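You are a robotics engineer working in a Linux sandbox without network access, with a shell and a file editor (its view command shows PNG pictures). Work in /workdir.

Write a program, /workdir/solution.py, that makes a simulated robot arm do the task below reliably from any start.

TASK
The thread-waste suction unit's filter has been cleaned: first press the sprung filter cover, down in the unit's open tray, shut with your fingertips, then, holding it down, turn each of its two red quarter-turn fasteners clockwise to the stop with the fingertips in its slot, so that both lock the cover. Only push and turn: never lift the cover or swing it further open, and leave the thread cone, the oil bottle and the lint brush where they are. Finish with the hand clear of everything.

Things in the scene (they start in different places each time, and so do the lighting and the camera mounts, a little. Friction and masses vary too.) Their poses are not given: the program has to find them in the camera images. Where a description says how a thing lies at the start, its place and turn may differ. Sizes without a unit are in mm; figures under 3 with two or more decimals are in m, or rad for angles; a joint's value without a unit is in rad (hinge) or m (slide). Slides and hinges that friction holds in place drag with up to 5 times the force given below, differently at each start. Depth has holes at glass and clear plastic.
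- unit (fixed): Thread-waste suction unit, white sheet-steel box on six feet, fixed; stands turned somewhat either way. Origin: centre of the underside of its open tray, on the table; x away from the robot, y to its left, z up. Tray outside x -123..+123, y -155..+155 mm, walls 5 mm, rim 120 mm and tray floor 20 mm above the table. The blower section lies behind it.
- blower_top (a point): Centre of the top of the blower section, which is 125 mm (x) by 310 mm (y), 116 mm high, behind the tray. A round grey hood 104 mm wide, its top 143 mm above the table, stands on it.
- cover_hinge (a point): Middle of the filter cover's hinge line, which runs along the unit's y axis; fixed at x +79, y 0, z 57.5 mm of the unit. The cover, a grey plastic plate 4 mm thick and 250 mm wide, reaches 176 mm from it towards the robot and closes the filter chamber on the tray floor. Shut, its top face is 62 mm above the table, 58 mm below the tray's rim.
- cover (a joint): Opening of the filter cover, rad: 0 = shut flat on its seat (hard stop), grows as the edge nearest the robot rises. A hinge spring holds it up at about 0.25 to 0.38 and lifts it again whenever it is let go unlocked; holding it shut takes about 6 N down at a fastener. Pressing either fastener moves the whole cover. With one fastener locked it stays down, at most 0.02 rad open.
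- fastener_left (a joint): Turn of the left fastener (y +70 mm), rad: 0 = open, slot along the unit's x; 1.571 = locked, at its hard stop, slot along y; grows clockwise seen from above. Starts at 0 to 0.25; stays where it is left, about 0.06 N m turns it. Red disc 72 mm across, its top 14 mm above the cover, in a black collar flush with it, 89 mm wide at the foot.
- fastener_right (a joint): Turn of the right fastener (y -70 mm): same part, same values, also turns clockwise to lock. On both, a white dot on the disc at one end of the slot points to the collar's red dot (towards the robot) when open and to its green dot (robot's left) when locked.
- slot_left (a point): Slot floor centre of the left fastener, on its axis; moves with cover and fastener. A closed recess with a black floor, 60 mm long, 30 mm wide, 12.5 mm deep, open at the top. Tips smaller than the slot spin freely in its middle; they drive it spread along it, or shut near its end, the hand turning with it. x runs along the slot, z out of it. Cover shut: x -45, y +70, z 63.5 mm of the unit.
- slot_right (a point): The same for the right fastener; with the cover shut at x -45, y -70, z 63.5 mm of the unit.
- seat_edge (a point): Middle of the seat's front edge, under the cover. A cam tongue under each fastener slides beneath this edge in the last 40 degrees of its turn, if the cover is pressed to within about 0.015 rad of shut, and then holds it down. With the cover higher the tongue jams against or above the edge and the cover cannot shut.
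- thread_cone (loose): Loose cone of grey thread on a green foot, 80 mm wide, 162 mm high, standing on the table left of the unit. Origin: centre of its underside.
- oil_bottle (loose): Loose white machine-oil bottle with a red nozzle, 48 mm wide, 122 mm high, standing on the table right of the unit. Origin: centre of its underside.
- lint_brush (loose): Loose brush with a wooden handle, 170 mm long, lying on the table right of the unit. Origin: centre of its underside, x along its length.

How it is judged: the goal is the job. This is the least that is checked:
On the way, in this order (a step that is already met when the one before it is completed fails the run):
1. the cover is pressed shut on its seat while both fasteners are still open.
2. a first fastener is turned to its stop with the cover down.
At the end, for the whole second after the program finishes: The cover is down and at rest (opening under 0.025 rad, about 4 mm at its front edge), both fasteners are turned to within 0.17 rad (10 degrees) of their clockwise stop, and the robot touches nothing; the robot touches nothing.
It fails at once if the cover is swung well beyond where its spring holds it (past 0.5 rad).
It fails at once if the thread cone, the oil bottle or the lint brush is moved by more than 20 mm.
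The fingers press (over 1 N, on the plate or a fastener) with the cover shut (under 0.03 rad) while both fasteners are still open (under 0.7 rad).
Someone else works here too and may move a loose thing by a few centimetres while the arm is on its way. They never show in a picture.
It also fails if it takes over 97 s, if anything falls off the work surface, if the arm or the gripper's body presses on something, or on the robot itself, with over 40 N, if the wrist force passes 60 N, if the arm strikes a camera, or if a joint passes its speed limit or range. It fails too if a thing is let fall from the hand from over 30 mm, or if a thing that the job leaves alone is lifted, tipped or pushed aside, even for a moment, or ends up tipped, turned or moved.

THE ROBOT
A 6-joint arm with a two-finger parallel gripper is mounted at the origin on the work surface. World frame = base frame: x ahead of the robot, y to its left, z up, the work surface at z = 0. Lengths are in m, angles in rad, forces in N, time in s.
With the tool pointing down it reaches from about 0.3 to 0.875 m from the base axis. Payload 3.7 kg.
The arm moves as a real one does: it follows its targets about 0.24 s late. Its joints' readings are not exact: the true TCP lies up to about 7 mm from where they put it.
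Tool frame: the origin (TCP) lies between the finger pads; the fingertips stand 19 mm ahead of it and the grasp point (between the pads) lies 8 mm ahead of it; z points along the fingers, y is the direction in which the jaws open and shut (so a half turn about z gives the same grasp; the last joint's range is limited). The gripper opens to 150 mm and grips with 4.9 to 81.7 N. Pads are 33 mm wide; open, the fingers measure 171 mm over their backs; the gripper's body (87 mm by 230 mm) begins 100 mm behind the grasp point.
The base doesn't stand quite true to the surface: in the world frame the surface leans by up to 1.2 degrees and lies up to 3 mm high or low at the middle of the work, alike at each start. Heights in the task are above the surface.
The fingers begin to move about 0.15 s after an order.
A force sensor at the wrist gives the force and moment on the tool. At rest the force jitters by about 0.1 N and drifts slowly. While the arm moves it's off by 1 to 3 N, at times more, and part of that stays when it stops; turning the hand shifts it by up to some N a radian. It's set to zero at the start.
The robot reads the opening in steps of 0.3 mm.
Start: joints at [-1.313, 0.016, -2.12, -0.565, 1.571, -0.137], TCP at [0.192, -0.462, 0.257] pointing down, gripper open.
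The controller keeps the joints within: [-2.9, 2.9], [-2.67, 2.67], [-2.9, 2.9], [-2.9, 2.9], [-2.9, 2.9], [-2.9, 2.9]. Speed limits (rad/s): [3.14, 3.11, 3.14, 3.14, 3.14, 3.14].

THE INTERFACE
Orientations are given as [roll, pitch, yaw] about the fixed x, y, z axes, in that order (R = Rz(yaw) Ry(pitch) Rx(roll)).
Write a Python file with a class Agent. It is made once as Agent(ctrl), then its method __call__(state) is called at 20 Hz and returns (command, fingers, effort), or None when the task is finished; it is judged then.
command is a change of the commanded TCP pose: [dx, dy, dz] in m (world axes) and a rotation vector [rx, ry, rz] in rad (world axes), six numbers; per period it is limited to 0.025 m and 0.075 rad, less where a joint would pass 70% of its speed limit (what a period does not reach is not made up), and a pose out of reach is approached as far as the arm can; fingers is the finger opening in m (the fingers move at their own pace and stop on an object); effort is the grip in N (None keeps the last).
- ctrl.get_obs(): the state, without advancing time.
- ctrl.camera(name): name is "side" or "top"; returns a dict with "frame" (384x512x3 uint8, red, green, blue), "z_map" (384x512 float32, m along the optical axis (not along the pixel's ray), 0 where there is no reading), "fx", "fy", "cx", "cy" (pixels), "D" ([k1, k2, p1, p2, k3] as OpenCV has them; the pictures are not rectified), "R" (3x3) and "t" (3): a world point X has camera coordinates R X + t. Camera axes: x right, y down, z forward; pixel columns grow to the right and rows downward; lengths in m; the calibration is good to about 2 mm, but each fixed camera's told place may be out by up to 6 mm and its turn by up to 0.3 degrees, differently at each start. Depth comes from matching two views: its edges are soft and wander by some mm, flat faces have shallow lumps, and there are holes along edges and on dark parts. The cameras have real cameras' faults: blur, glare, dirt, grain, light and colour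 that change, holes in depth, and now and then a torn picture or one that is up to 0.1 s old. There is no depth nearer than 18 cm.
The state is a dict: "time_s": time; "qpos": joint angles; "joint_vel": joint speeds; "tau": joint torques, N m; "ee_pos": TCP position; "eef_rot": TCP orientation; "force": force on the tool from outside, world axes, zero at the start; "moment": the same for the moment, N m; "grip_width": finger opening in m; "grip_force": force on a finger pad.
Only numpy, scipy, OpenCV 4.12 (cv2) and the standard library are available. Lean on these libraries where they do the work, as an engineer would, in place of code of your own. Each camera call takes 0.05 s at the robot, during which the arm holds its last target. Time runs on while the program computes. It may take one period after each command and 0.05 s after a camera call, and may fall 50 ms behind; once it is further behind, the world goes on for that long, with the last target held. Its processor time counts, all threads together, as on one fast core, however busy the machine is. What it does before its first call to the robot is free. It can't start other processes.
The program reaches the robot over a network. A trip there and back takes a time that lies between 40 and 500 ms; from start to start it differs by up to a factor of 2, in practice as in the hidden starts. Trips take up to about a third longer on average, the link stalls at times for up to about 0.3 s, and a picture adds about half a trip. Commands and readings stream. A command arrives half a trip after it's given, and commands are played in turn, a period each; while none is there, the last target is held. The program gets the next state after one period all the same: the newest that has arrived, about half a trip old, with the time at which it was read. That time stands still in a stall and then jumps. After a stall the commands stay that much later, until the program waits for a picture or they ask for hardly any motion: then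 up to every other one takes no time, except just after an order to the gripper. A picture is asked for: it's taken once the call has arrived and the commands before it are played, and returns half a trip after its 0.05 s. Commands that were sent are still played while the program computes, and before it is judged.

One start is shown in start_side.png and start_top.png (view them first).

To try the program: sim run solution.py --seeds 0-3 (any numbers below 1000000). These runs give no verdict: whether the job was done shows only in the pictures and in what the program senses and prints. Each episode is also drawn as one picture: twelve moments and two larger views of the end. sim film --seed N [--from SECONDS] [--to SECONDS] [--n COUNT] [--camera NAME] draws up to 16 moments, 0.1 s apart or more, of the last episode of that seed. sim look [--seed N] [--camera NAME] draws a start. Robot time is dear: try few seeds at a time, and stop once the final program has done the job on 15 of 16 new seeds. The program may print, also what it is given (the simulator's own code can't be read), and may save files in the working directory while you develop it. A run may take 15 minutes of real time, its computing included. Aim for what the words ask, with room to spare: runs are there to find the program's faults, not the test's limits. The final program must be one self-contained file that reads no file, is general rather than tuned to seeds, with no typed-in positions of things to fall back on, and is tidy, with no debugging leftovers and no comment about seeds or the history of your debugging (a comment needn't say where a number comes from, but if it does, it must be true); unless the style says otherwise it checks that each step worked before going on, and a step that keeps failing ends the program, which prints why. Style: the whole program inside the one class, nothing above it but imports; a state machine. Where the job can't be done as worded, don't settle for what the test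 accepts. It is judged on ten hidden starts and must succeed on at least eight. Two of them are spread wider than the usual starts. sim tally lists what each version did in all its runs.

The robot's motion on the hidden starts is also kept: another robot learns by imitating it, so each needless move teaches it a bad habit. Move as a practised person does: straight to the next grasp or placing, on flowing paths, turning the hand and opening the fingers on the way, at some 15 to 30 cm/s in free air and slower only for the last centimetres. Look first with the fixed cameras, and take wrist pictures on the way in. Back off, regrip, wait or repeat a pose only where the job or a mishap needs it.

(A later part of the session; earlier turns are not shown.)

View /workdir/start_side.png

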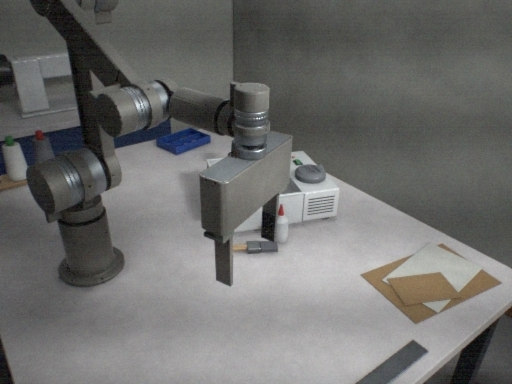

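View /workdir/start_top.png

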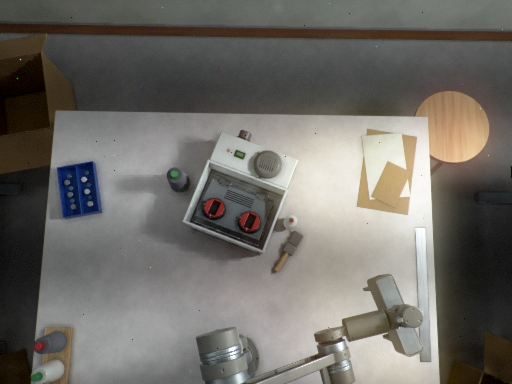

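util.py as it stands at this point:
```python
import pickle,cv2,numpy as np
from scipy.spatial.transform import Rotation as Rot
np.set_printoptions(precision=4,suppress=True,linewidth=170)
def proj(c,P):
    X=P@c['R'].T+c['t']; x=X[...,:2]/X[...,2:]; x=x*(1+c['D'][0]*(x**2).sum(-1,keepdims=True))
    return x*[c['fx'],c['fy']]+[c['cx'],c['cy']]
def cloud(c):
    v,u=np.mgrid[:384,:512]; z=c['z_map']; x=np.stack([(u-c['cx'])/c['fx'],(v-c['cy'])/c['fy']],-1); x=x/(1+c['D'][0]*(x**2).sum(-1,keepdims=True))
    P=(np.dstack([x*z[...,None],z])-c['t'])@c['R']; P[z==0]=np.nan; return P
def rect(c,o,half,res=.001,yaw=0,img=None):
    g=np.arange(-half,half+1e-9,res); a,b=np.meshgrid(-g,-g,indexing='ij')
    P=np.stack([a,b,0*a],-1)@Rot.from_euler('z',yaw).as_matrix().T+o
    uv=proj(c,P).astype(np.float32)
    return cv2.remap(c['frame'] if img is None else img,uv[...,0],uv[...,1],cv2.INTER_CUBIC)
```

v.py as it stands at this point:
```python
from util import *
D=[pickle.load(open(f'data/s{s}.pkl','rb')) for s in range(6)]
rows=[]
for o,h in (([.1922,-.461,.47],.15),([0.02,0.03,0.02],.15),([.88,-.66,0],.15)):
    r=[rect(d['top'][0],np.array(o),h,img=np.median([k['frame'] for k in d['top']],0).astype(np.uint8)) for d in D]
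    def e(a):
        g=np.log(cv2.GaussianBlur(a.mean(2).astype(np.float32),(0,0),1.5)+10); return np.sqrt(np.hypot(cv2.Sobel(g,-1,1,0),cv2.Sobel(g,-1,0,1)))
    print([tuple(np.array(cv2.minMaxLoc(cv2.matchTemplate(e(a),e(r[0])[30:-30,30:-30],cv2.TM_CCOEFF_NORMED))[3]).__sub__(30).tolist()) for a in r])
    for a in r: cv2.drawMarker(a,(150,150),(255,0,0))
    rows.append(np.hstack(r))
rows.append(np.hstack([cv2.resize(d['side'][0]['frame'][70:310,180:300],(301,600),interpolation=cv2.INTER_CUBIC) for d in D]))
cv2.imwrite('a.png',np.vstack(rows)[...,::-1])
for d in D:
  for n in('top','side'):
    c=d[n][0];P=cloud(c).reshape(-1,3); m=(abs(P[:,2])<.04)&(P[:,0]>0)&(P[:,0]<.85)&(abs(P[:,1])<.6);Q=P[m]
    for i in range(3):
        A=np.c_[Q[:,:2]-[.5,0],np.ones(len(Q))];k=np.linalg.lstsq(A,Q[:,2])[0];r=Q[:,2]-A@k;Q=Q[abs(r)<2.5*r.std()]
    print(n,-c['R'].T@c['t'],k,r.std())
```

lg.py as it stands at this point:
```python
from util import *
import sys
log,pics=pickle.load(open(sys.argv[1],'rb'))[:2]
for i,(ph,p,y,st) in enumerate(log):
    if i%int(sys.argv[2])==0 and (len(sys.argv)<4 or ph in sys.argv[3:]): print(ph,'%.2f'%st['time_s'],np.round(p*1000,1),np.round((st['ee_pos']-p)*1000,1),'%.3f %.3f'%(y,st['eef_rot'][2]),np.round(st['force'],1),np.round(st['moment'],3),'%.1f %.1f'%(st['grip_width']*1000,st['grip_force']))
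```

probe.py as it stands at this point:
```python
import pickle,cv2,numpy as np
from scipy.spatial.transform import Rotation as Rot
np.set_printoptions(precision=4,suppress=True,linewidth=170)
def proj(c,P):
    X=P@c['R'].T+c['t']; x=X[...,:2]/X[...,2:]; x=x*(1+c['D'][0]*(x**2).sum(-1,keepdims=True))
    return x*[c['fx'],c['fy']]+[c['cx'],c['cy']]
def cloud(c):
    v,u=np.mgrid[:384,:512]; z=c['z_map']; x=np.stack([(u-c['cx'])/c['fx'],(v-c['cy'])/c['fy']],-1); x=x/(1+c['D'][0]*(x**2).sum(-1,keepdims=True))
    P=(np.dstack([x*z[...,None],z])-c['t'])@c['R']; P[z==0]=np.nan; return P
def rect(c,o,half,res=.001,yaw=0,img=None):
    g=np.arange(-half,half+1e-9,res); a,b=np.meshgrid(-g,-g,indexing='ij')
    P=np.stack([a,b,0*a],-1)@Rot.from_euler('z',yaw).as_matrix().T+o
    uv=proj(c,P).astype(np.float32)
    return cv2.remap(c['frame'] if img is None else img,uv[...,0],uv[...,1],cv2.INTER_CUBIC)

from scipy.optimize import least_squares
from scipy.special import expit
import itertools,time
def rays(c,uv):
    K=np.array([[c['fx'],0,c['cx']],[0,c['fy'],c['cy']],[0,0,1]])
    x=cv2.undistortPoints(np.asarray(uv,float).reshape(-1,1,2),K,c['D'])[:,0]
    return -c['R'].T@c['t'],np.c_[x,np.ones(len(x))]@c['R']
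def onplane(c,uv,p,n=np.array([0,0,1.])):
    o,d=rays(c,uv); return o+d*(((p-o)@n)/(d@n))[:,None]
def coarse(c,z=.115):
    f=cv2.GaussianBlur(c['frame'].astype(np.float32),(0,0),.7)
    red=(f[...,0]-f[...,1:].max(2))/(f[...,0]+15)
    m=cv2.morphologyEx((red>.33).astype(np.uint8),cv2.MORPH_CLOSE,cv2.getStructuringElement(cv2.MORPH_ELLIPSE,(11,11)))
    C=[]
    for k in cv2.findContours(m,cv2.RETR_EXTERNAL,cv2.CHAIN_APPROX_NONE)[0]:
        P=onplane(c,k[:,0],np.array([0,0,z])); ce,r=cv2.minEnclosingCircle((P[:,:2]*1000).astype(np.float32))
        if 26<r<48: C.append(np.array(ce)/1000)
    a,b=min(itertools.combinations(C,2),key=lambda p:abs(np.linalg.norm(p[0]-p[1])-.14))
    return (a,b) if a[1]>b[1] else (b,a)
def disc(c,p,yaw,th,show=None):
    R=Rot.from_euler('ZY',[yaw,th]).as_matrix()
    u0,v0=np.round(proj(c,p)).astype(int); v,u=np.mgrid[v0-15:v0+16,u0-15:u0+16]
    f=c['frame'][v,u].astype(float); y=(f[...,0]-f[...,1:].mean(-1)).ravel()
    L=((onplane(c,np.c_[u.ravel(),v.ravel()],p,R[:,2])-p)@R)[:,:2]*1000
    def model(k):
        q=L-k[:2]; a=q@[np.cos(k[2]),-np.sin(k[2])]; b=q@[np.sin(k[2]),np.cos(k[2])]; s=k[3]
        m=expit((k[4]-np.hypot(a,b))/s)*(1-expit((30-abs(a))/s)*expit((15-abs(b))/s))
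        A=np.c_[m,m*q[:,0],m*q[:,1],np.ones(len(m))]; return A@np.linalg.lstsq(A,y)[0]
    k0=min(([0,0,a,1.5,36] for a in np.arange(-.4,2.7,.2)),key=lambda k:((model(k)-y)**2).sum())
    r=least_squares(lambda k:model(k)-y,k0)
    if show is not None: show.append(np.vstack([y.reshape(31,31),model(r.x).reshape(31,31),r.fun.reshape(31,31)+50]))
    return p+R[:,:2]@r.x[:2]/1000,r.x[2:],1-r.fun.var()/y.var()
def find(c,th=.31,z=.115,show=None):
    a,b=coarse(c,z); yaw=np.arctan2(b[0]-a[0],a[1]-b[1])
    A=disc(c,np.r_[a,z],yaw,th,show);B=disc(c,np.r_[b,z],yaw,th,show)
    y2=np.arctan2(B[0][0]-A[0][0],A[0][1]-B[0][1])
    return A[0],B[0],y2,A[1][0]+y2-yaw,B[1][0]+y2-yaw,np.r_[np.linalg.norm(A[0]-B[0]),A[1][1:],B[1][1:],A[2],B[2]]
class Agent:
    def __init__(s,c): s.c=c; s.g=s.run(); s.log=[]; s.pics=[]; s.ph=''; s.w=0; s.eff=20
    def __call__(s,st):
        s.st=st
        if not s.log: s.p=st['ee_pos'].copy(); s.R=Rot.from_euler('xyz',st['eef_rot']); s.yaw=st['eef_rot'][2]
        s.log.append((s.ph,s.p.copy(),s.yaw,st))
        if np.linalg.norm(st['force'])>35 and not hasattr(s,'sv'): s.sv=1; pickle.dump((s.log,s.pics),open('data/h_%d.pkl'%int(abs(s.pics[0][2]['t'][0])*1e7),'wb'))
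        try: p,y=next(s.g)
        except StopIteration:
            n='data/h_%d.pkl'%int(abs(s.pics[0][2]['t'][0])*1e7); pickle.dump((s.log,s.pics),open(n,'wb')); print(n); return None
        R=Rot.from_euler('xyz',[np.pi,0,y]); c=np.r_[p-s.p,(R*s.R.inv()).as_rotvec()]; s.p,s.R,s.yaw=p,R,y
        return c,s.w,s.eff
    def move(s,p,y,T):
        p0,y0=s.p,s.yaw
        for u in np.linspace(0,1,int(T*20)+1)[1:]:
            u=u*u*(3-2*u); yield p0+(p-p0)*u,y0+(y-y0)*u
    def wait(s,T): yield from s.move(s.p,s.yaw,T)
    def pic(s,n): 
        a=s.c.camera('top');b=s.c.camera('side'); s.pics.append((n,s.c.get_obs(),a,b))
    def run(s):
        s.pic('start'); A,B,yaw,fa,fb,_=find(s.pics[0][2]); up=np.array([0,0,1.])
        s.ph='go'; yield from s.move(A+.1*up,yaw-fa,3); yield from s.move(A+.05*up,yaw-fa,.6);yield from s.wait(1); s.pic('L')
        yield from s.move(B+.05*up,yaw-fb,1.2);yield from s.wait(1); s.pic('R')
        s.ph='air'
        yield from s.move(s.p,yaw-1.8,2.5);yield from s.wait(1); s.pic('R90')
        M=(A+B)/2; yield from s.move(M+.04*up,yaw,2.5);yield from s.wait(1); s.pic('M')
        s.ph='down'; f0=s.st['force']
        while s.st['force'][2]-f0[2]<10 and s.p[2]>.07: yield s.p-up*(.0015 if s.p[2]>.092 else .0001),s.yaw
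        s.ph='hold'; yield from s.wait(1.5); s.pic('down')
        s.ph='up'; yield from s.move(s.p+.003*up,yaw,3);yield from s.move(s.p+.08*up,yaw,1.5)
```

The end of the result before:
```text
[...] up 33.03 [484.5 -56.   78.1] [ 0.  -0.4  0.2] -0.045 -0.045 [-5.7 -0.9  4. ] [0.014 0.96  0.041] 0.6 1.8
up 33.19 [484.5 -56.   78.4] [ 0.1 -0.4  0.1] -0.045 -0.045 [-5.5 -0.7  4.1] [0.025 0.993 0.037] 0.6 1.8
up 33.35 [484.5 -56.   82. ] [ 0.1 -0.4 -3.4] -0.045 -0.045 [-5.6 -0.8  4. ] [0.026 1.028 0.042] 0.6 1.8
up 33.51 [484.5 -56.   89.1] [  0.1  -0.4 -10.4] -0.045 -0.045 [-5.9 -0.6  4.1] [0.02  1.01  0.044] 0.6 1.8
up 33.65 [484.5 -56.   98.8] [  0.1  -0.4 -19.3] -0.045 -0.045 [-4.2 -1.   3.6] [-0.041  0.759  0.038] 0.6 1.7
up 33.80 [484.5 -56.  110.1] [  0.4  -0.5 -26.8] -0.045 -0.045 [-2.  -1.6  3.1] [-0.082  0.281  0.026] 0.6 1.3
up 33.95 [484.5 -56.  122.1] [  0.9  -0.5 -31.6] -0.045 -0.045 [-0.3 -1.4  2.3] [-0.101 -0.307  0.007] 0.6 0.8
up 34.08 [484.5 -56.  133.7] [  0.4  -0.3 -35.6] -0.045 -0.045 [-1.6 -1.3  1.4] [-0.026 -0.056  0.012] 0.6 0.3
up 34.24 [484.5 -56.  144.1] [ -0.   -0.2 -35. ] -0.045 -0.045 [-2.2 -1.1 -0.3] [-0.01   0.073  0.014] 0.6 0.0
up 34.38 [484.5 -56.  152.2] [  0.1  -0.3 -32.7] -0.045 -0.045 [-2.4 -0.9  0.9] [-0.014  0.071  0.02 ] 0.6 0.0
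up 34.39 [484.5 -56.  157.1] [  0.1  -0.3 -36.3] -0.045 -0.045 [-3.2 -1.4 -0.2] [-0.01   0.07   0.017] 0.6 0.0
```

```bash
cd /workdir; cat > v.py <<'E'
from util import *
log,pics=pickle.load(open('data/h_499267.pkl','rb'))
r1=[];r2=[];r3=[]
for n,st,a,b in pics[:4]:
    o=st['ee_pos']+[0,0,.215]
    i=rect(a,o,.15,res=.15/225,yaw=st['eef_rot'][2])[:450,:450].copy();cv2.drawMarker(i,(225,225),(255,0,0));r1.append(i)
    h=np.nan_to_num(cloud(a)[...,2]-st['ee_pos'][2],nan=-1).astype(np.float32)
    hh=cv2.applyColorMap(np.clip((h-.1)/.3*255,0,255).astype(np.uint8),cv2.COLORMAP_TURBO)[...,::-1].copy()
    r2.append(rect(a,o,.15,res=.15/225,yaw=st['eef_rot'][2],img=hh)[:450,:450])
    u,v=proj(b,st['ee_pos']+[0,0,.1]).astype(int); r3.append(cv2.resize(b['frame'][v-75:v+75,u-56:u+56],(450,600),interpolation=cv2.INTER_CUBIC))
    for c in (a,b):
        L=(cloud(c).reshape(-1,3)-st['ee_pos'])@Rot.from_euler('xyz',st['eef_rot']).as_matrix()
        m=(abs(L[:,0])<.018)&(abs(L[:,1])>.06)&(abs(L[:,1])<.1)&(L[:,2]<-.18)&(L[:,2]>-.25); m2=(np.hypot(L[:,0],L[:,1])<.02)&(L[:,2]<-.3)
        print(n,np.median(L[m,2]),np.median(L[m2,2]))
cv2.imwrite('a.png',np.vstack([np.hstack(r) for r in (r1,r2,r3)])[...,::-1])
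E
python3 v.py
```

View /workdir/a.png

```text
start -0.20858348696211282 -0.32288687024137885
start -0.20826747379334193 -0.323543875905957
L -0.20643581127429433 -0.3228723712406534
L -0.20923180570426095 -0.31954884433993214
R -0.2113001780577145 -0.32379549742787184
R -0.2068096773303072 -0.3202275109612018
R90 -0.21293428517918617 -0.32266347291236697
R90 -0.21030182704760247 -0.316862326803815
```

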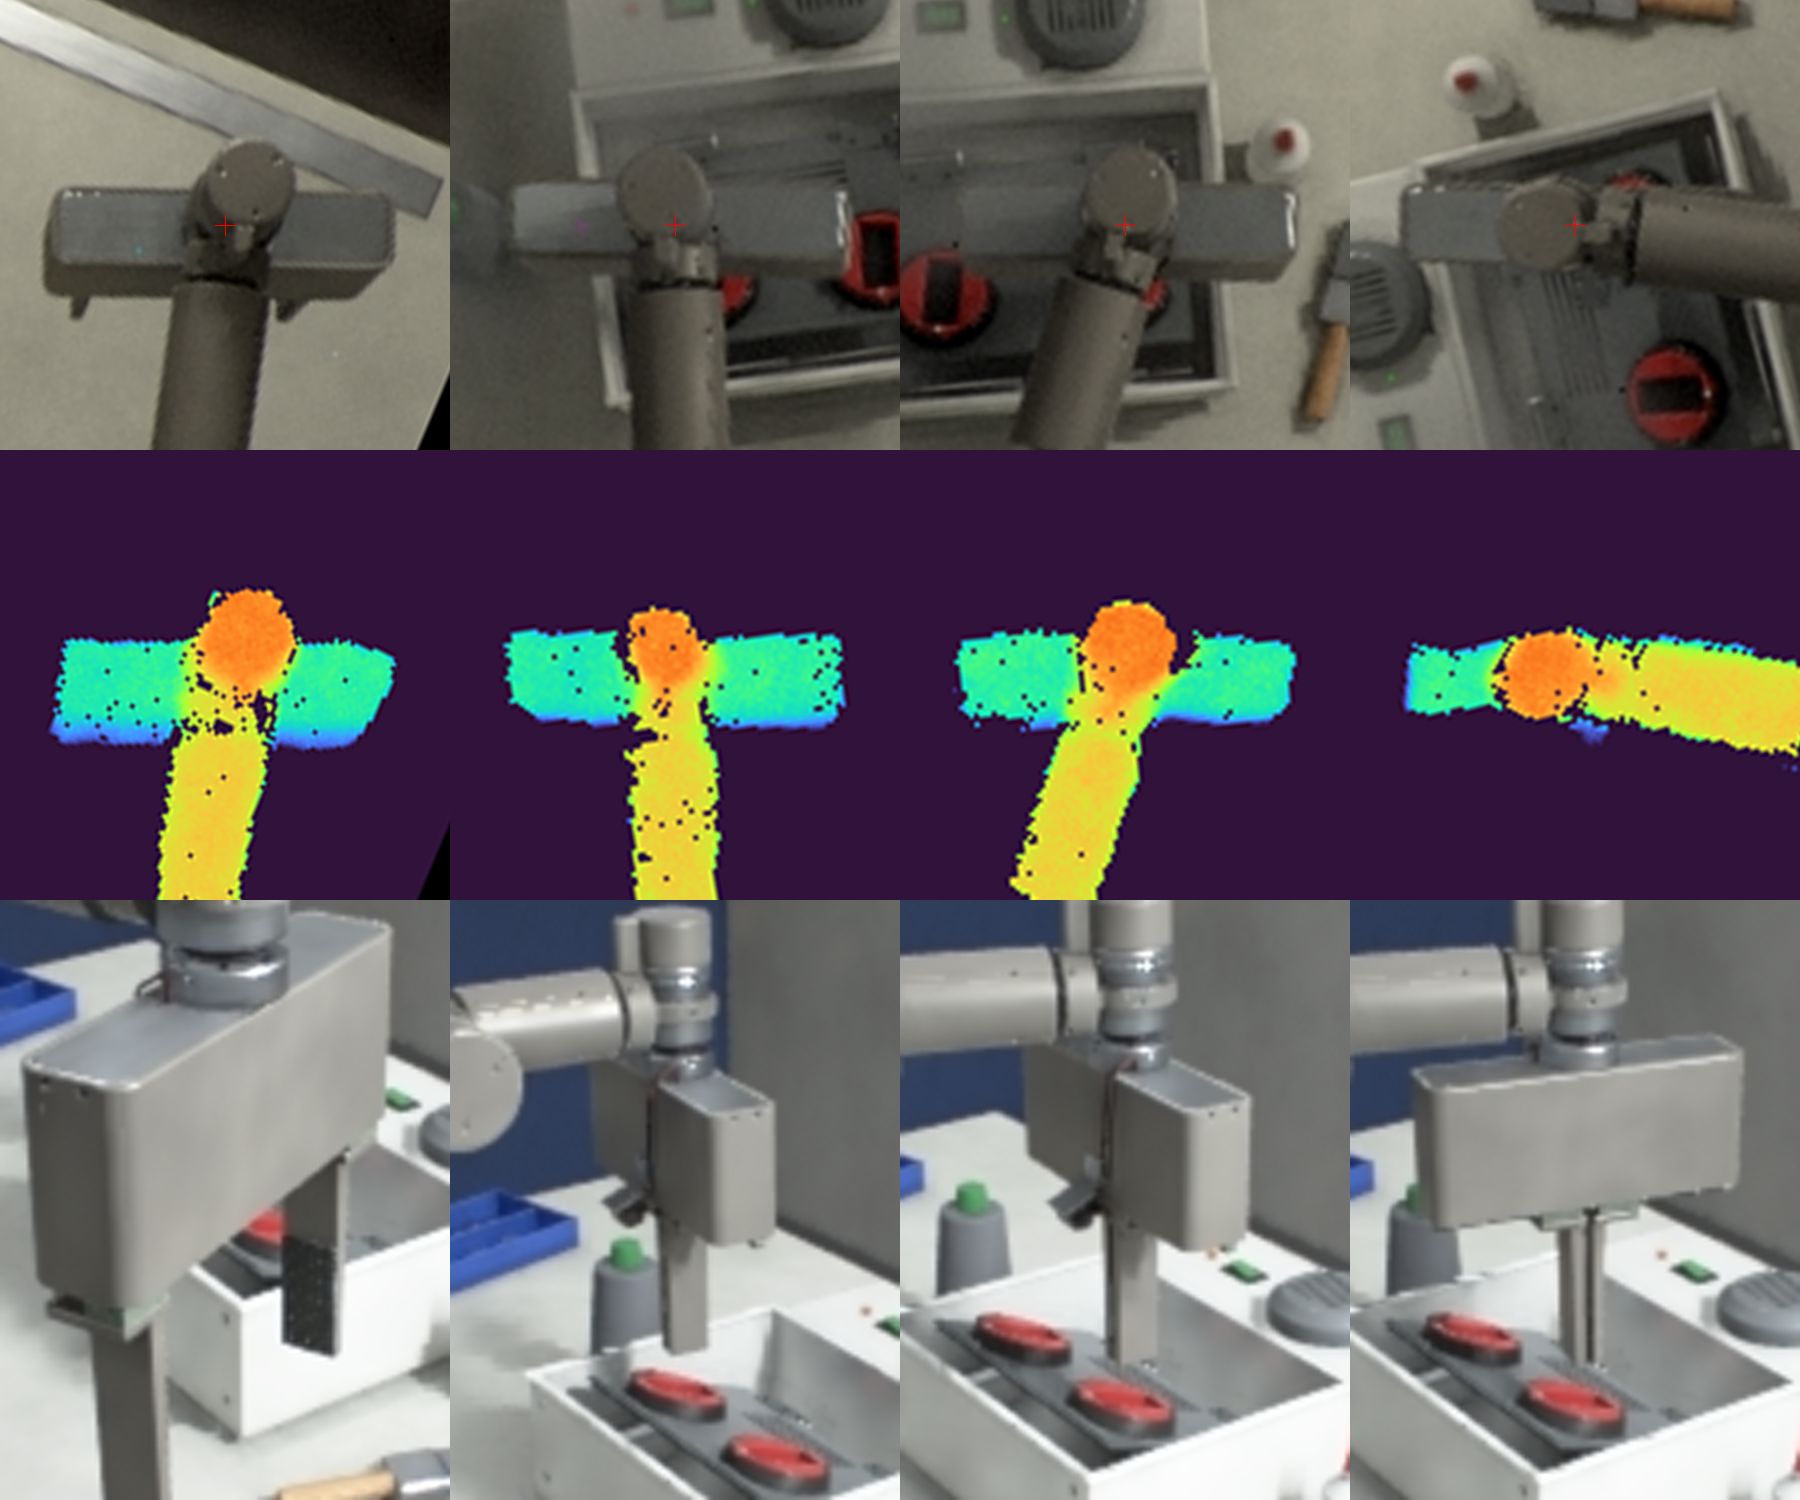

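```bash
cd /workdir; cat > hand.py <<'E'
from util import *
from scipy.ndimage import map_coordinates
from scipy.optimize import minimize
DIM=np.array([.025,.1115,.209,.100,.031,.322])
def outline(c,st,D=DIM):
    hx,hy,top,bot,rc,zc=D; p=st['ee_pos']; R=Rot.from_euler('z',st['eef_rot'][2]).as_matrix()
    eye=(-c['R'].T@c['t']-p)@R; P=[];T=[]
    for s in(-1,1):
        z=bot if s*eye[0]>hx else top
        for y in np.r_[np.linspace(.055,.1,10),-np.linspace(.055,.1,10)]: P.append([s*hx,y,z]);T.append([0,1,0])
        z=bot if s*eye[1]>hy else top
        for x in np.linspace(-.016,.016,14): P.append([x,s*hy,z]);T.append([1,0,0])
    a0=np.arctan2(-eye[1],-eye[0])
    for a in a0+np.linspace(-1.8,1.8,36): P.append([rc*np.cos(a),rc*np.sin(a),zc]);T.append([-np.sin(a),np.cos(a),0])
    return np.array(P)@R.T+p,np.array(T)@R.T
def grads(c):
    g=cv2.GaussianBlur(np.log(c['frame'].astype(np.float32)+10),(0,0),.5); gx,gy=cv2.Scharr(g,-1,1,0)/32,cv2.Scharr(g,-1,0,1)/32
    return [(gx*gx).sum(2),(gx*gy).sum(2),(gy*gy).sum(2)]
def score(c,G,P,T,sh):
    t=proj(c,P+T*.001)-proj(c,P); t/=np.linalg.norm(t,axis=1,keepdims=True); nx,ny=t[:,1],-t[:,0]
    uv=proj(c,P+sh[...,None,:]); a,b,d=[map_coordinates(g,[uv[...,1],uv[...,0]],order=1) for g in G]
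    e=np.sqrt(np.maximum(a*nx*nx+2*b*nx*ny+d*ny*ny,0)); al=np.sqrt(a+d)
    return (e*e/(al+1e-6)/(al+.1)).mean(-1)
def fit(c,st,D=DIM):
    G=grads(c);P,T=outline(c,st,D); g=np.arange(-.018,.0181,.0005); sh=np.stack(np.meshgrid(g,g,[0],indexing='ij'),-1)[:,:,0]
    S=score(c,G,P,T,sh); i=np.unravel_index(S.argmax(),S.shape); return sh[i],S,P
def tile(c,st,D=DIM):
    sh,S,P=fit(c,st,D); u,v=proj(c,st['ee_pos']+[0,0,.2]).astype(int)-55
    im=cv2.resize(c['frame'][v:v+110,u:u+110],None,fx=4,fy=4,interpolation=cv2.INTER_CUBIC)
    for q in (proj(c,P+sh)-[u,v]+.5)*4: cv2.circle(im,tuple(q.astype(int).tolist()),1,(0,255,0),-1)
    im[-73:,:73]=((S-S.min())/np.ptp(S)*255)[...,None]; return sh,S,im
if __name__=='__main__':
    X=[(d['top'][0],d['st']) for d in (pickle.load(open(f'data/s{s}.pkl','rb')) for s in range(6))]+[(a,st) for n,st,a,b in pickle.load(open('data/h_499267.pkl','rb'))[1]]
    ims=[];SH=[]
    for c,st in X:
        sh,S,im=tile(c,st);print(sh*1000,S.max());ims.append(im);SH+=list(sh[:2])
    cv2.imwrite('a.png',np.vstack([np.hstack(ims[i:i+4]) for i in(0,4,8)])[...,::-1])
    G=[grads(c) for c,_ in X]
    f=lambda k:-sum(score(c,g,*outline(c,st,k[:6]/1000),np.r_[k[6+2*i:8+2*i]/1000,0]) for i,((c,st),g) in enumerate(zip(X,G)))
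    r=minimize(f,np.r_[DIM,SH]*1000,method='L-BFGS-B',options=dict(eps=.05,maxiter=60));print(r.x[:6],r.x[6:].reshape(-1,2))
E
python3 hand.py
```

View /workdir/a.png

```text
[1. 1. 0.] 0.5285080252531058
[-10.5   7.5   0. ] 0.50767474052671
[ 2.5 -1.5  0. ] 0.6280046971790454
[ 0. -5.  0.] 0.5419801387858916
[-5.5  4.   0. ] 0.566230951997693
[-3.5  1.5  0. ] 0.5123143437802329
[1. 1. 0.] 0.5284292362814704
[ 4.5 -5.   0. ] 0.5080759728058587
[ 1.5 -1.5  0. ] 0.48666602213766186
[-1.  -1.5  0. ] 0.45125976859141737
[4. 4. 0.] 0.5773207764807464
[ 3.  -2.5  0. ] 0.555587108536977
[ 26.2111 114.2769 199.8235 108.9324  27.8176 307.0005] [[-1.2061 -2.0752]
 [-9.5782  5.1207]
 [-0.231  -5.3317]
 [-3.3051 -9.1184]
 [-6.2484  2.4088]
 [-2.9267 -1.7425]
 [-1.1743 -2.032 ]
 [ 5.0888 -4.5731]
 [ 3.3555 -3.809 ]
 [ 5.6662 -3.2482]
 [ 5.6809  4.4798]
 [ 4.6705 -4.0063]]
```

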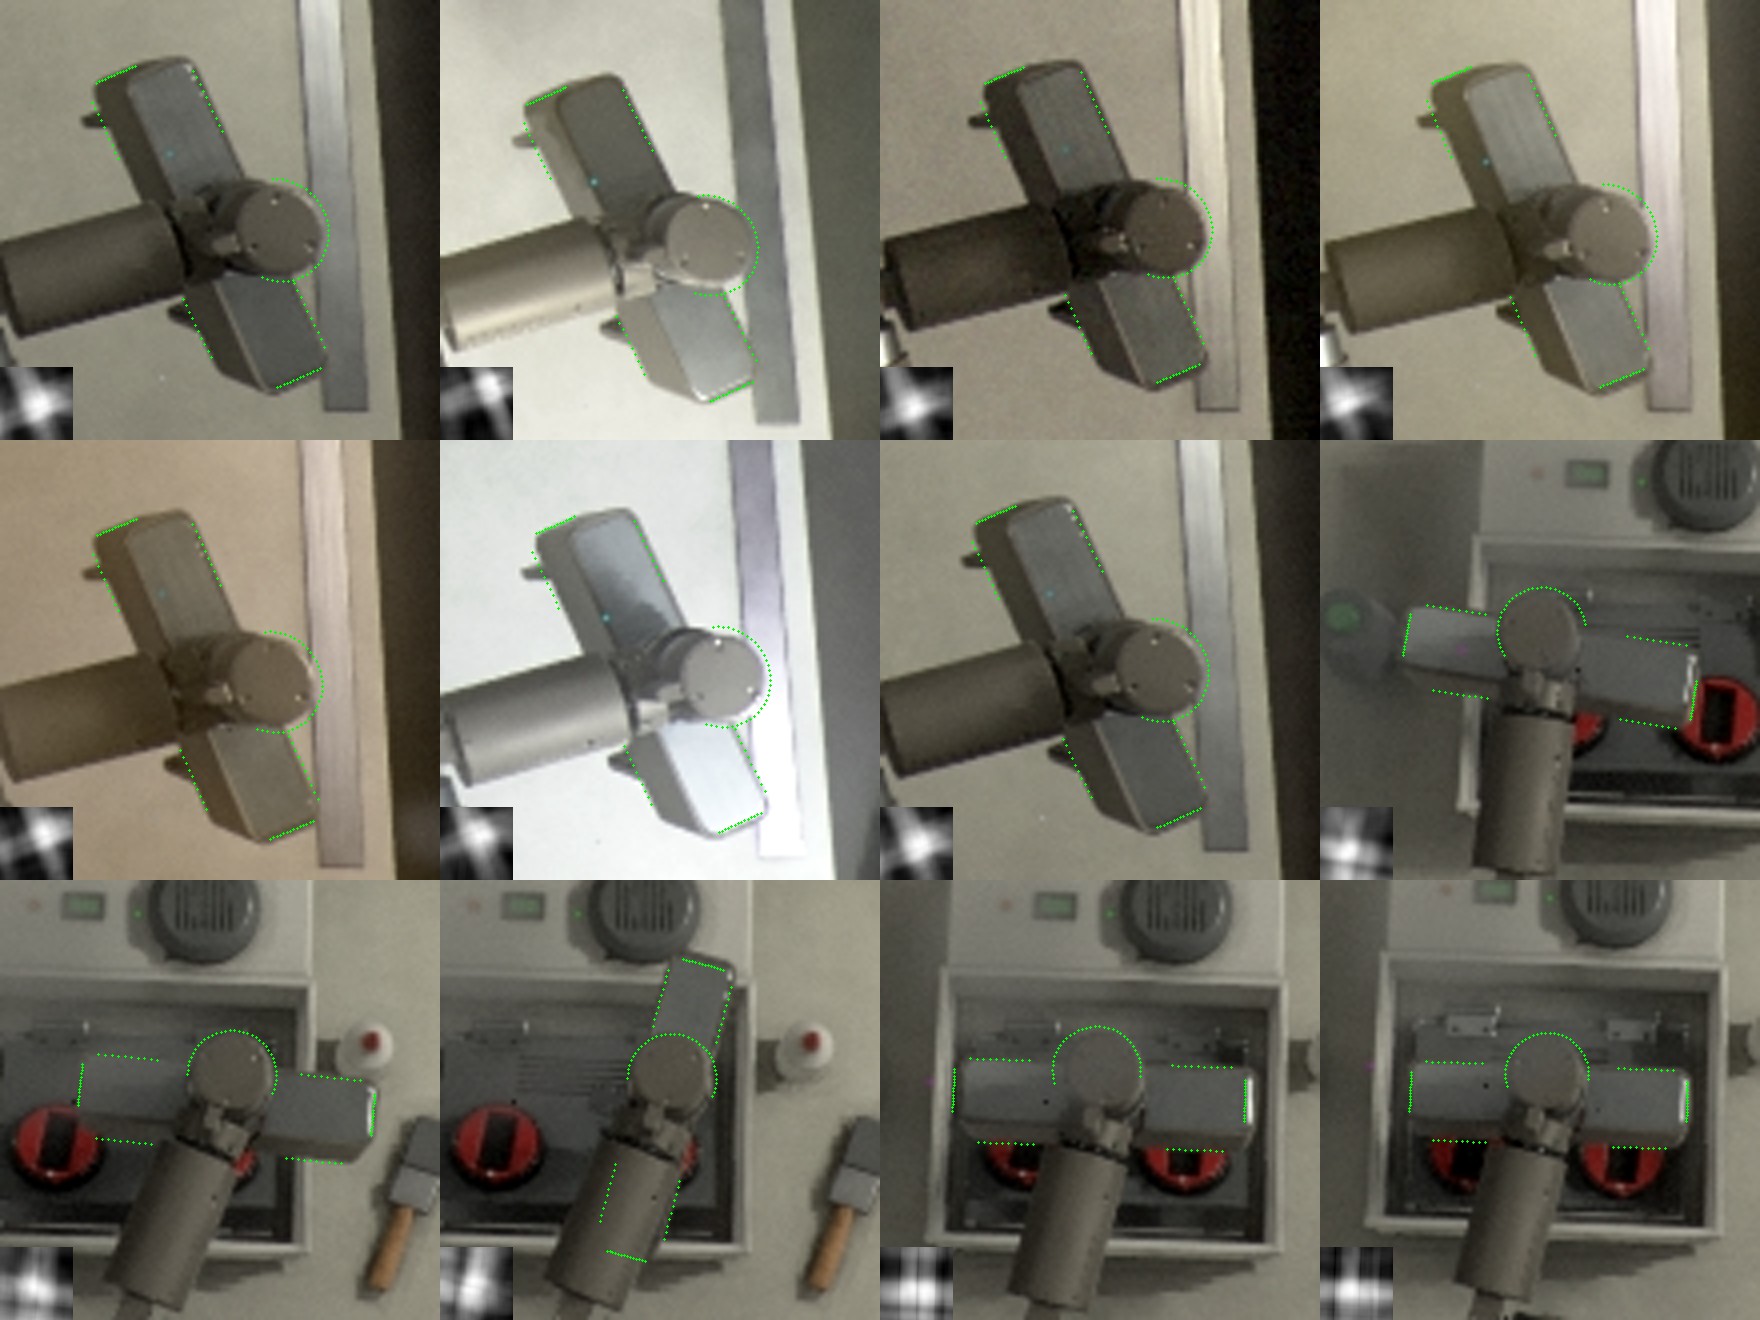

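```bash
cd /workdir; sed -i 's/^DIM=.*/DIM=np.array([.026,.1145,.206,.106,.029,.318])/' hand.py
python3 - <<'E'
s=open('probe.py').read()
h=open('hand.py').read().split('if __name__')[0].replace('from util import *','')
s=s.replace('class Agent',h+'class Agent').split('    def run(s):')[0]
open('base.py','w').write(s)
E
(cat base.py; cat <<'E'
    def run(s):
        s.pic('start'); A,B,yaw,fa,fb,_=find(s.pics[0][2]); up=np.array([0,0,1.])
        sh=fit(s.pics[0][2],s.st)[0]; print(B,yaw,fb,sh); B=B-sh
        U=Rot.from_euler('z',yaw).as_matrix(); H=Rot.from_euler('z',yaw-fb).as_matrix()
        S=B-U[:,0]*.0116; S[2]=0
        s.ph='go'; yield from s.move(B+.1*up,yaw-fb,2.5); yield from s.move(B+.05*up,yaw-fb,.6);yield from s.wait(.6); s.pic('R')
        s.ph='in'; yield from s.move(S+U[:,0]*.002+.1*up,s.yaw,2);yield from s.wait(.6)
        s.ph='open'; s.w=.025; s.eff=5; yield from s.wait(1.5)
        sg=np.sign(np.cross(s.st['moment'],-up)@H[:,1]); print(sg)
        s.ph='lat'; best=(0,s.p)
        for i in range(100):
            if s.st['grip_width']>best[0]: best=(s.st['grip_width'],s.st['ee_pos'].copy())
            if sg*np.cross(s.st['moment'],-up)@H[:,1]<-3.5: break
            yield s.p+sg*H[:,1]*.00012,s.yaw
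        s.ph='back'; yield from s.move(np.r_[best[1][:2],s.p[2]],s.yaw,1);yield from s.wait(1)
        s.ph='turn'; yield from s.move(s.p,s.yaw-.4,2);yield from s.wait(1)
        s.w=0;s.ph='up';yield from s.wait(.5); yield from s.move(s.p+.07*up+U[:,0]*.008,s.yaw,2)
        yield from s.move(A+.05*up,yaw-fa,1.2);yield from s.wait(.6); s.pic('L'); print(disc(s.pics[-1][2],B+sh,yaw,.31))
E
) > probe.py; cp data/h_499267.pkl data/h0.pkl; sim run probe.py --seeds 1; python3 lg.py data/h_274416.pkl 3 in open lat back turn
```

```text
seed 1: stopped at 21.42 s: the force at the wrist passed 60 N (21.42 s, 0.15 s of it while the program computed)
  peaks (forces smoothed over 0.04 s; joint_speed as a share of its limit): {'wrist_N': 61.81, 'joint_speed': 0.2}
  printed:
    [ 0.5095 -0.089   0.1149] 0.2515486859419418 0.026397181873685394 [-0.009   0.0075  0.    ]
    1.0
seed 1 drawn, picture: /workdir/pics/film_11_1.png
1 run
in 5.23 [518.5 -96.5 164.8] [ 0.2 -0.5  0.8] 0.225 0.225 [0.4 2.1 0.1] [ 0.025 -0.005  0.033] 0.6 0.0
in 5.38 [518.3 -96.6 163.1] [ 0.4 -0.4  2.5] 0.225 0.225 [ 0.4  1.9 -0.1] [ 0.023 -0.001  0.036] 0.6 0.0
in 5.53 [517.8 -96.7 159.7] [ 0.9 -0.3  5.9] 0.225 0.225 [0.5 1.9 0.3] [0.024 0.    0.034] 0.6 0.0
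in 5.69 [517.1 -96.9 154.8] [ 1.6 -0.1 10.2] 0.225 0.225 [ 0.3  1.8 -0. ] [ 0.024 -0.005  0.034] 0.6 0.0
in 5.83 [516.2 -97.1 148.8] [ 2.2  0.2 14.2] 0.225 0.226 [0.5 1.8 0.2] [ 0.027 -0.004  0.035] 0.6 0.0
in 5.99 [515.2 -97.3 142.1] [ 2.6  0.6 17.3] 0.225 0.226 [-0.4  1.5  0.1] [ 0.025 -0.     0.036] 0.6 0.0
in 6.14 [514.2 -97.6 134.9] [ 3.   0.7 20.1] 0.225 0.226 [0.7 2.4 0.3] [ 0.026 -0.002  0.034] 0.6 0.0
in 6.29 [513.2 -97.9 127.6] [ 3.2  0.5 21.7] 0.225 0.226 [ 0.9  1.8 -0. ] [ 0.023 -0.002  0.029] 0.6 0.0
in 6.44 [512.2 -98.1 120.5] [ 3.3  0.4 22.2] 0.225 0.225 [ 0.9  2.2 -0. ] [ 0.027 -0.008  0.035] 0.6 0.0
in 6.59 [511.2 -98.4 114. ] [ 3.2  0.3 21.7] 0.225 0.225 [ 0.2  2.  -0.1] [ 0.024 -0.01   0.029] 0.6 0.0
in 6.74 [510.4 -98.6 108.4] [ 3.   0.2 20.2] 0.225 0.225 [0.4 1.2 0.6] [0.027 0.001 0.031] 0.6 0.0
in 6.88 [509.8 -98.7 103.9] [ 2.7  0.1 18.1] 0.225 0.225 [ 0.8  2.  -0.2] [ 0.027 -0.005  0.034] 0.6 0.0
in 7.04 [509.4 -98.9 101. ] [ 2.2 -0.1 14.3] 0.225 0.225 [-0.4  2.2  1.9] [0.027 0.311 0.034] 0.6 0.8
in 7.18 [509.2 -98.9 100. ] [ 1.5 -0.2 10.1] 0.225 0.225 [-1.5  1.9  1.7] [-0.018  0.357  0.04 ] 0.6 0.9
in 7.31 [509.2 -98.9 100. ] [ 0.9 -0.4  6.2] 0.225 0.225 [-1.5  1.3  2.7] [-0.039  0.43   0.038] 0.6 1.1
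in 7.47 [509.2 -98.9 100. ] [ 0.4 -0.5  2.8] 0.225 0.225 [-1.3  1.2  3.5] [-0.066  0.536  0.047] 0.6 1.3
in 7.64 [509.2 -98.9 100. ] [ 0.2 -0.5  1.3] 0.225 0.225 [-2.   1.5  3.1] [-0.04   0.593  0.04 ] 0.6 1.3
in 7.79 [509.2 -98.9 100. ] [ 0.2 -0.5  1. ] 0.225 0.225 [-1.9  1.5  3.3] [-0.024  0.608  0.047] 0.6 1.3
open 7.94 [509.2 -98.9 100. ] [ 0.2 -0.5  0.8] 0.225 0.225 [-1.7  1.5  3.3] [-0.063  0.619  0.042] 0.6 1.3
open 8.08 [509.2 -98.9 100. ] [ 0.2 -0.5  0.8] 0.225 0.225 [-1.6  1.5  3.3] [-0.058  0.583  0.041] 0.6 1.3
open 8.24 [509.2 -98.9 100. ] [0.3 0.3 0.6] 0.225 0.225 [-5.   7.1  4.3] [ 1.154  1.323 -0.046] 4.8 4.9
open 8.40 [509.2 -98.9 100. ] [0.  0.8 0.3] 0.225 0.225 [-2.2  9.   3.5] [ 1.697  0.668 -0.015] 6.0 5.1
open 8.54 [509.2 -98.9 100. ] [0.  0.8 0.3] 0.225 0.225 [-2.4  9.   3.4] [ 1.696  0.667 -0.012] 6.0 5.1
open 8.70 [509.2 -98.9 100. ] [0.  0.8 0.3] 0.225 0.225 [-2.5  9.   3.4] [ 1.703  0.665 -0.018] 6.0 5.1
open 8.82 [509.2 -98.9 100. ] [0.  0.8 0.3] 0.225 0.225 [-2.4  8.9  3.5] [ 1.692  0.668 -0.017] 6.0 5.1
open 8.95 [509.2 -98.9 100. ] [0.  0.8 0.3] 0.225 0.225 [-2.3  9.   3.4] [ 1.7    0.667 -0.018] 6.0 5.1
open 9.13 [509.2 -98.9 100. ] [0.  0.8 0.3] 0.225 0.225 [-2.4  9.   3.3] [ 1.69   0.67  -0.017] 6.0 5.1
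open 9.29 [509.2 -98.9 100. ] [0.  0.8 0.3] 0.225 0.225 [-2.6  9.2  3.4] [ 1.695  0.664 -0.009] 6.0 5.1
lat 9.43 [509.1 -98.5 100. ] [0.1 0.5 0.3] 0.225 0.225 [-2.5  9.1  3.4] [ 1.702  0.673 -0.015] 6.0 5.1
lat 9.58 [509.1 -98.2 100. ] [0.2 0.1 0.3] 0.225 0.225 [-2.5  8.9  3.4] [ 1.701  0.666 -0.015] 6.0 5.1
lat 9.73 [509.  -97.8 100. ] [ 0.3 -0.3  0.3] 0.225 0.225 [-2.4  9.   3.5] [ 1.699  0.669 -0.017] 6.0 5.1
lat 9.88 [508.9 -97.5 100. ] [ 0.3 -0.4  0.2] 0.225 0.225 [-1.8  9.1  3.6] [ 1.732  0.546 -0.014] 6.3 5.1
lat 10.04 [508.8 -97.1 100. ] [ 0.2 -0.3  0.1] 0.225 0.226 [-1.6  9.1  3.5] [ 1.778  0.522 -0.014] 7.4 5.1
lat 10.17 [508.7 -96.8 100. ] [ 0.2 -0.3 -0. ] 0.225 0.226 [-1.9  9.6  3.9] [ 1.822  0.503 -0.021] 8.0 5.1
lat 10.33 [508.7 -96.4 100. ] [ 0.1 -0.2 -0.2] 0.225 0.226 [-1.1  8.3  3.1] [ 1.546  0.37  -0.008] 8.9 5.0
lat 10.49 [508.6 -96.1 100. ] [ 0.2 -0.5 -0.2] 0.225 0.225 [-0.6  7.   2. ] [1.244 0.207 0.021] 8.9 5.0
lat 10.60 [508.5 -95.7 100. ] [ 0.2 -0.9 -0.1] 0.225 0.225 [0.7 6.6 1.1] [ 1.177 -0.034  0.045] 8.9 5.0
lat 10.80 [508.4 -95.4 100. ] [ 0.3 -1.2 -0.1] 0.225 0.225 [1.3 6.5 0.9] [ 1.151 -0.253  0.06 ] 8.9 5.2
lat 10.93 [508.3 -95.  100. ] [ 0.4 -1.5  0.2] 0.225 0.225 [2.4 5.7 0.5] [ 1.008 -0.446  0.084] 8.9 5.2
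lat 11.09 [508.3 -94.7 100. ] [ 0.6 -1.8  0.6] 0.225 0.225 [ 3.7  4.2 -0.3] [ 0.727 -0.727  0.116] 8.9 5.3
lat 11.24 [508.2 -94.3 100. ] [ 0.7 -2.1  0.9] 0.225 0.225 [ 4.8  3.1 -0.8] [ 0.342 -0.957  0.084] 8.9 5.3
lat 11.39 [508.1 -94.  100. ] [ 0.8 -2.4  1.1] 0.225 0.225 [ 6.   0.7 -1. ] [-0.191 -1.208  0.065] 8.9 5.2
lat 11.50 [508.  -93.6 100. ] [ 0.9 -2.7  1.2] 0.225 0.224 [ 6.2  0.1 -1. ] [-0.349 -1.287  0.052] 8.9 5.2
lat 11.69 [507.9 -93.3 100. ] [ 1.  -3.   1.4] 0.225 0.224 [ 6.4 -1.2 -1.1] [-0.671 -1.38   0.065] 8.9 5.2
lat 11.84 [507.9 -92.9 100. ] [ 1.1 -3.3  1.5] 0.225 0.224 [ 6.8 -2.4 -0.8] [-0.918 -1.478  0.067] 8.9 5.2
lat 11.99 [507.8 -92.6 100. ] [ 1.2 -3.7  1.6] 0.225 0.224 [ 7.5 -3.6 -1. ] [-1.164 -1.543  0.066] 8.9 5.2
lat 12.14 [507.7 -92.2 100. ] [ 1.3 -4.   1.8] 0.225 0.224 [ 7.4 -4.2 -1.3] [-1.411 -1.62   0.062] 8.9 5.2
lat 12.29 [507.6 -91.9 100. ] [ 1.4 -4.3  1.9] 0.225 0.223 [ 7.9 -5.2 -1. ] [-1.666 -1.698  0.064] 8.9 5.2
lat 12.44 [507.5 -91.5 100. ] [ 1.5 -4.6  2. ] 0.225 0.223 [ 8.2 -6.3 -1. ] [-1.905 -1.764  0.063] 8.9 5.2
lat 12.55 [507.5 -91.2 100. ] [ 1.6 -4.9  2.1] 0.225 0.223 [ 8.2 -6.7 -0.9] [-2.062 -1.815  0.068] 8.9 5.2
lat 12.74 [507.4 -90.8 100. ] [ 1.6 -4.9  2.2] 0.225 0.223 [ 8.  -7.  -0.7] [-2.057 -1.812  0.067] 8.3 5.2
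lat 12.89 [507.3 -90.5 100. ] [ 1.6 -4.9  2.2] 0.225 0.223 [ 8.3 -6.8 -1.1] [-2.055 -1.816  0.068] 7.4 5.2
lat 13.03 [507.2 -90.1 100. ] [ 1.6 -5.   2.2] 0.225 0.223 [ 7.9 -6.6 -0.9] [-2.051 -1.815  0.071] 6.9 5.2
lat 13.19 [507.1 -89.8 100. ] [ 1.6 -4.9  2.2] 0.225 0.223 [ 8.1 -6.7 -1.1] [-2.057 -1.82   0.072] 6.3 5.2
lat 13.34 [507.1 -89.4 100. ] [ 1.6 -4.9  2.2] 0.225 0.223 [ 8.3 -6.6 -1. ] [-2.055 -1.816  0.075] 5.4 5.2
lat 13.48 [507.  -89.1 100. ] [ 1.6 -4.9  2.2] 0.225 0.223 [ 8.  -6.9 -1. ] [-2.049 -1.824  0.079] 4.8 5.2
lat 13.63 [506.9 -88.7 100. ] [ 1.6 -4.9  2.2] 0.225 0.223 [ 8.2 -6.9 -1.2] [-2.059 -1.823  0.08 ] 3.9 5.2
lat 13.79 [506.8 -88.4 100. ] [ 1.6 -4.9  2.2] 0.225 0.223 [ 8.4 -6.6 -1.2] [-2.048 -1.82   0.084] 3.3 5.2
lat 13.94 [506.7 -88.  100. ] [ 1.6 -4.9  2.2] 0.225 0.223 [ 8.2 -6.6 -1.2] [-2.046 -1.822  0.081] 2.4 5.2
lat 14.08 [506.7 -87.7 100. ] [ 1.6 -4.9  2.2] 0.225 0.223 [ 8.4 -6.6 -1. ] [-2.046 -1.821  0.085] 1.8 5.2
lat 14.24 [506.6 -87.3 100. ] [ 1.6 -4.9  2.2] 0.225 0.223 [ 8.2 -6.5 -0.9] [-2.047 -1.828  0.085] 1.2 5.2
back 14.38 [506.6 -87.5 100. ] [ 1.5 -4.5  2.2] 0.225 0.223 [ 8.5 -7.3 -1.1] [-2.185 -1.92   0.098] 0.6 5.5
back 14.54 [506.9 -88.7 100. ] [ 1.2 -3.2  2.3] 0.225 0.223 [ 8.8 -8.1 -1.2] [-2.423 -1.975  0.106] 0.6 6.0
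back 14.69 [507.3 -90.6 100. ] [ 0.8 -1.3  2.4] 0.225 0.223 [ 8.7 -8.8 -1.2] [-2.548 -1.924  0.108] 0.6 6.2
back 14.84 [507.8 -92.7 100. ] [0.3 0.8 2.4] 0.225 0.223 [ 8.8 -8.7 -1. ] [-2.541 -1.942  0.103] 0.6 6.2
back 14.99 [508.3 -94.7 100. ] [-0.1  2.6  2.4] 0.225 0.224 [ 8.6 -6.3 -1. ] [-1.996 -1.901  0.084] 0.6 5.3
back 15.13 [508.7 -96.2 100. ] [-0.1  2.6  2.9] 0.225 0.224 [ 7.4 -7.  -1. ] [-2.076 -1.647  0.08 ] 3.9 5.4
back 15.29 [508.8 -96.7 100. ] [0.3 1.1 3.2] 0.225 0.224 [ 7.  -6.7 -1.2] [-2.087 -1.586  0.071] 8.3 5.4
back 15.43 [508.8 -96.7 100. ] [0.4 0.5 2.8] 0.225 0.224 [ 3.6 -0.9  2.3] [-0.67  -0.778  0.04 ] 8.9 5.5
back 15.53 [508.8 -96.7 100. ] [0.3 0.4 2.3] 0.225 0.225 [3.1 0.8 2. ] [-0.342 -0.661  0.017] 8.9 5.4
back 15.74 [508.8 -96.7 100. ] [0.  0.3 0.9] 0.225 0.226 [1.9 3.4 2.3] [ 0.29  -0.384  0.021] 8.9 5.2
back 15.87 [508.8 -96.7 100. ] [-0.1  0.2  0.6] 0.225 0.226 [1.3 4.1 2.7] [ 0.54  -0.279  0.022] 8.9 5.2
back 16.03 [508.8 -96.7 100. ] [-0.1  0.2  0.4] 0.225 0.226 [0.6 5.6 2.7] [ 0.885 -0.147  0.013] 8.9 5.2
back 16.19 [508.8 -96.7 100. ] [-0.1  0.1  0.4] 0.225 0.226 [0.4 6.9 3. ] [ 1.196 -0.033  0.   ] 8.9 5.2
turn 16.32 [508.8 -96.7 100. ] [-0.1  0.1  0.4] 0.224 0.226 [0.2 7.4 3. ] [ 1.27 -0.    0.01] 8.9 5.2
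turn 16.50 [508.8 -96.7 100. ] [-0.1  0.1  0.4] 0.214 0.226 [0.2 7.3 3. ] [1.289 0.005 0.008] 8.9 5.2
turn 16.65 [508.8 -96.7 100. ] [-0.1  0.1  0.4] 0.193 0.226 [0.3 7.3 3. ] [1.279 0.008 0.006] 8.9 5.2
turn 16.77 [508.8 -96.7 100. ] [-0.1  0.1  0.4] 0.163 0.224 [0.5 7.  2.8] [ 1.238 -0.121  0.092] 8.9 5.2
turn 16.94 [508.8 -96.7 100. ] [-0.   0.2  0.4] 0.126 0.212 [0.9 7.3 3.1] [ 1.308 -0.137  0.207] 8.9 5.0
turn 17.08 [508.8 -96.7 100. ] [0.  0.2 0.4] 0.084 0.193 [0.6 7.6 2.8] [ 1.424 -0.143  0.214] 8.9 5.0
turn 17.22 [508.8 -96.7 100. ] [0.  0.4 0.4] 0.040 0.169 [1.  8.6 2.5] [ 1.568 -0.174  0.225] 8.9 5.0
turn 17.39 [508.8 -96.7 100. ] [0.1 0.5 0.4] -0.005 0.128 [1.6 8.6 1.9] [ 1.789 -0.3    0.224] 8.6 5.0
turn 17.52 [508.8 -96.7 100. ] [0.1 0.7 0.4] -0.048 0.095 [ 2.6 10.   2.3] [ 1.942 -0.438  0.219] 8.3 5.0
turn 17.67 [508.8 -96.7 100. ] [0.2 0.8 0.4] -0.088 0.052 [ 2.8 10.3  2.2] [ 2.118 -0.631  0.227] 8.3 5.0
turn 17.84 [508.8 -96.7 100. ] [0.4 1.  0.5] -0.123 0.002 [ 4.  11.7  2. ] [ 2.336 -0.829  0.222] 7.7 4.9
turn 17.97 [508.8 -96.7 100. ] [0.5 1.1 0.5] -0.151 -0.032 [ 4.8 11.7  1.6] [ 2.403 -0.963  0.225] 7.4 4.9
turn 18.14 [508.8 -96.7 100. ] [0.5 1.  0.6] -0.168 -0.078 [ 5.  11.2  1.4] [ 2.353 -1.033  0.223] 6.9 4.9
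turn 18.28 [508.8 -96.7 100. ] [0.6 1.  0.6] -0.175 -0.111 [ 5.1 11.2  1.8] [ 2.325 -1.084  0.226] 6.3 4.9
turn 18.43 [508.8 -96.7 100. ] [0.6 1.  0.6] -0.175 -0.139 [ 5.2 10.7  1.6] [ 2.305 -1.123  0.223] 6.0 4.9
turn 18.57 [508.8 -96.7 100. ] [0.6 1.  0.6] -0.175 -0.158 [ 5.  10.7  1.4] [ 2.279 -1.137  0.212] 5.7 4.9
turn 18.71 [508.8 -96.7 100. ] [0.6 1.  0.7] -0.175 -0.167 [ 5.3 10.3  1.4] [ 2.267 -1.145  0.216] 5.7 4.9
turn 18.87 [508.8 -96.7 100. ] [0.6 1.  0.7] -0.175 -0.171 [ 5.4 10.5  1.6] [ 2.261 -1.155  0.214] 5.7 4.9
turn 19.03 [508.8 -96.7 100. ] [0.7 1.  0.7] -0.175 -0.173 [ 5.2 10.4  1.6] [ 2.261 -1.149  0.216] 5.7 4.9
turn 19.18 [508.8 -96.7 100. ] [0.7 1.  0.7] -0.175 -0.173 [ 5.2 10.4  1.4] [ 2.259 -1.149  0.214] 5.7 4.9
```

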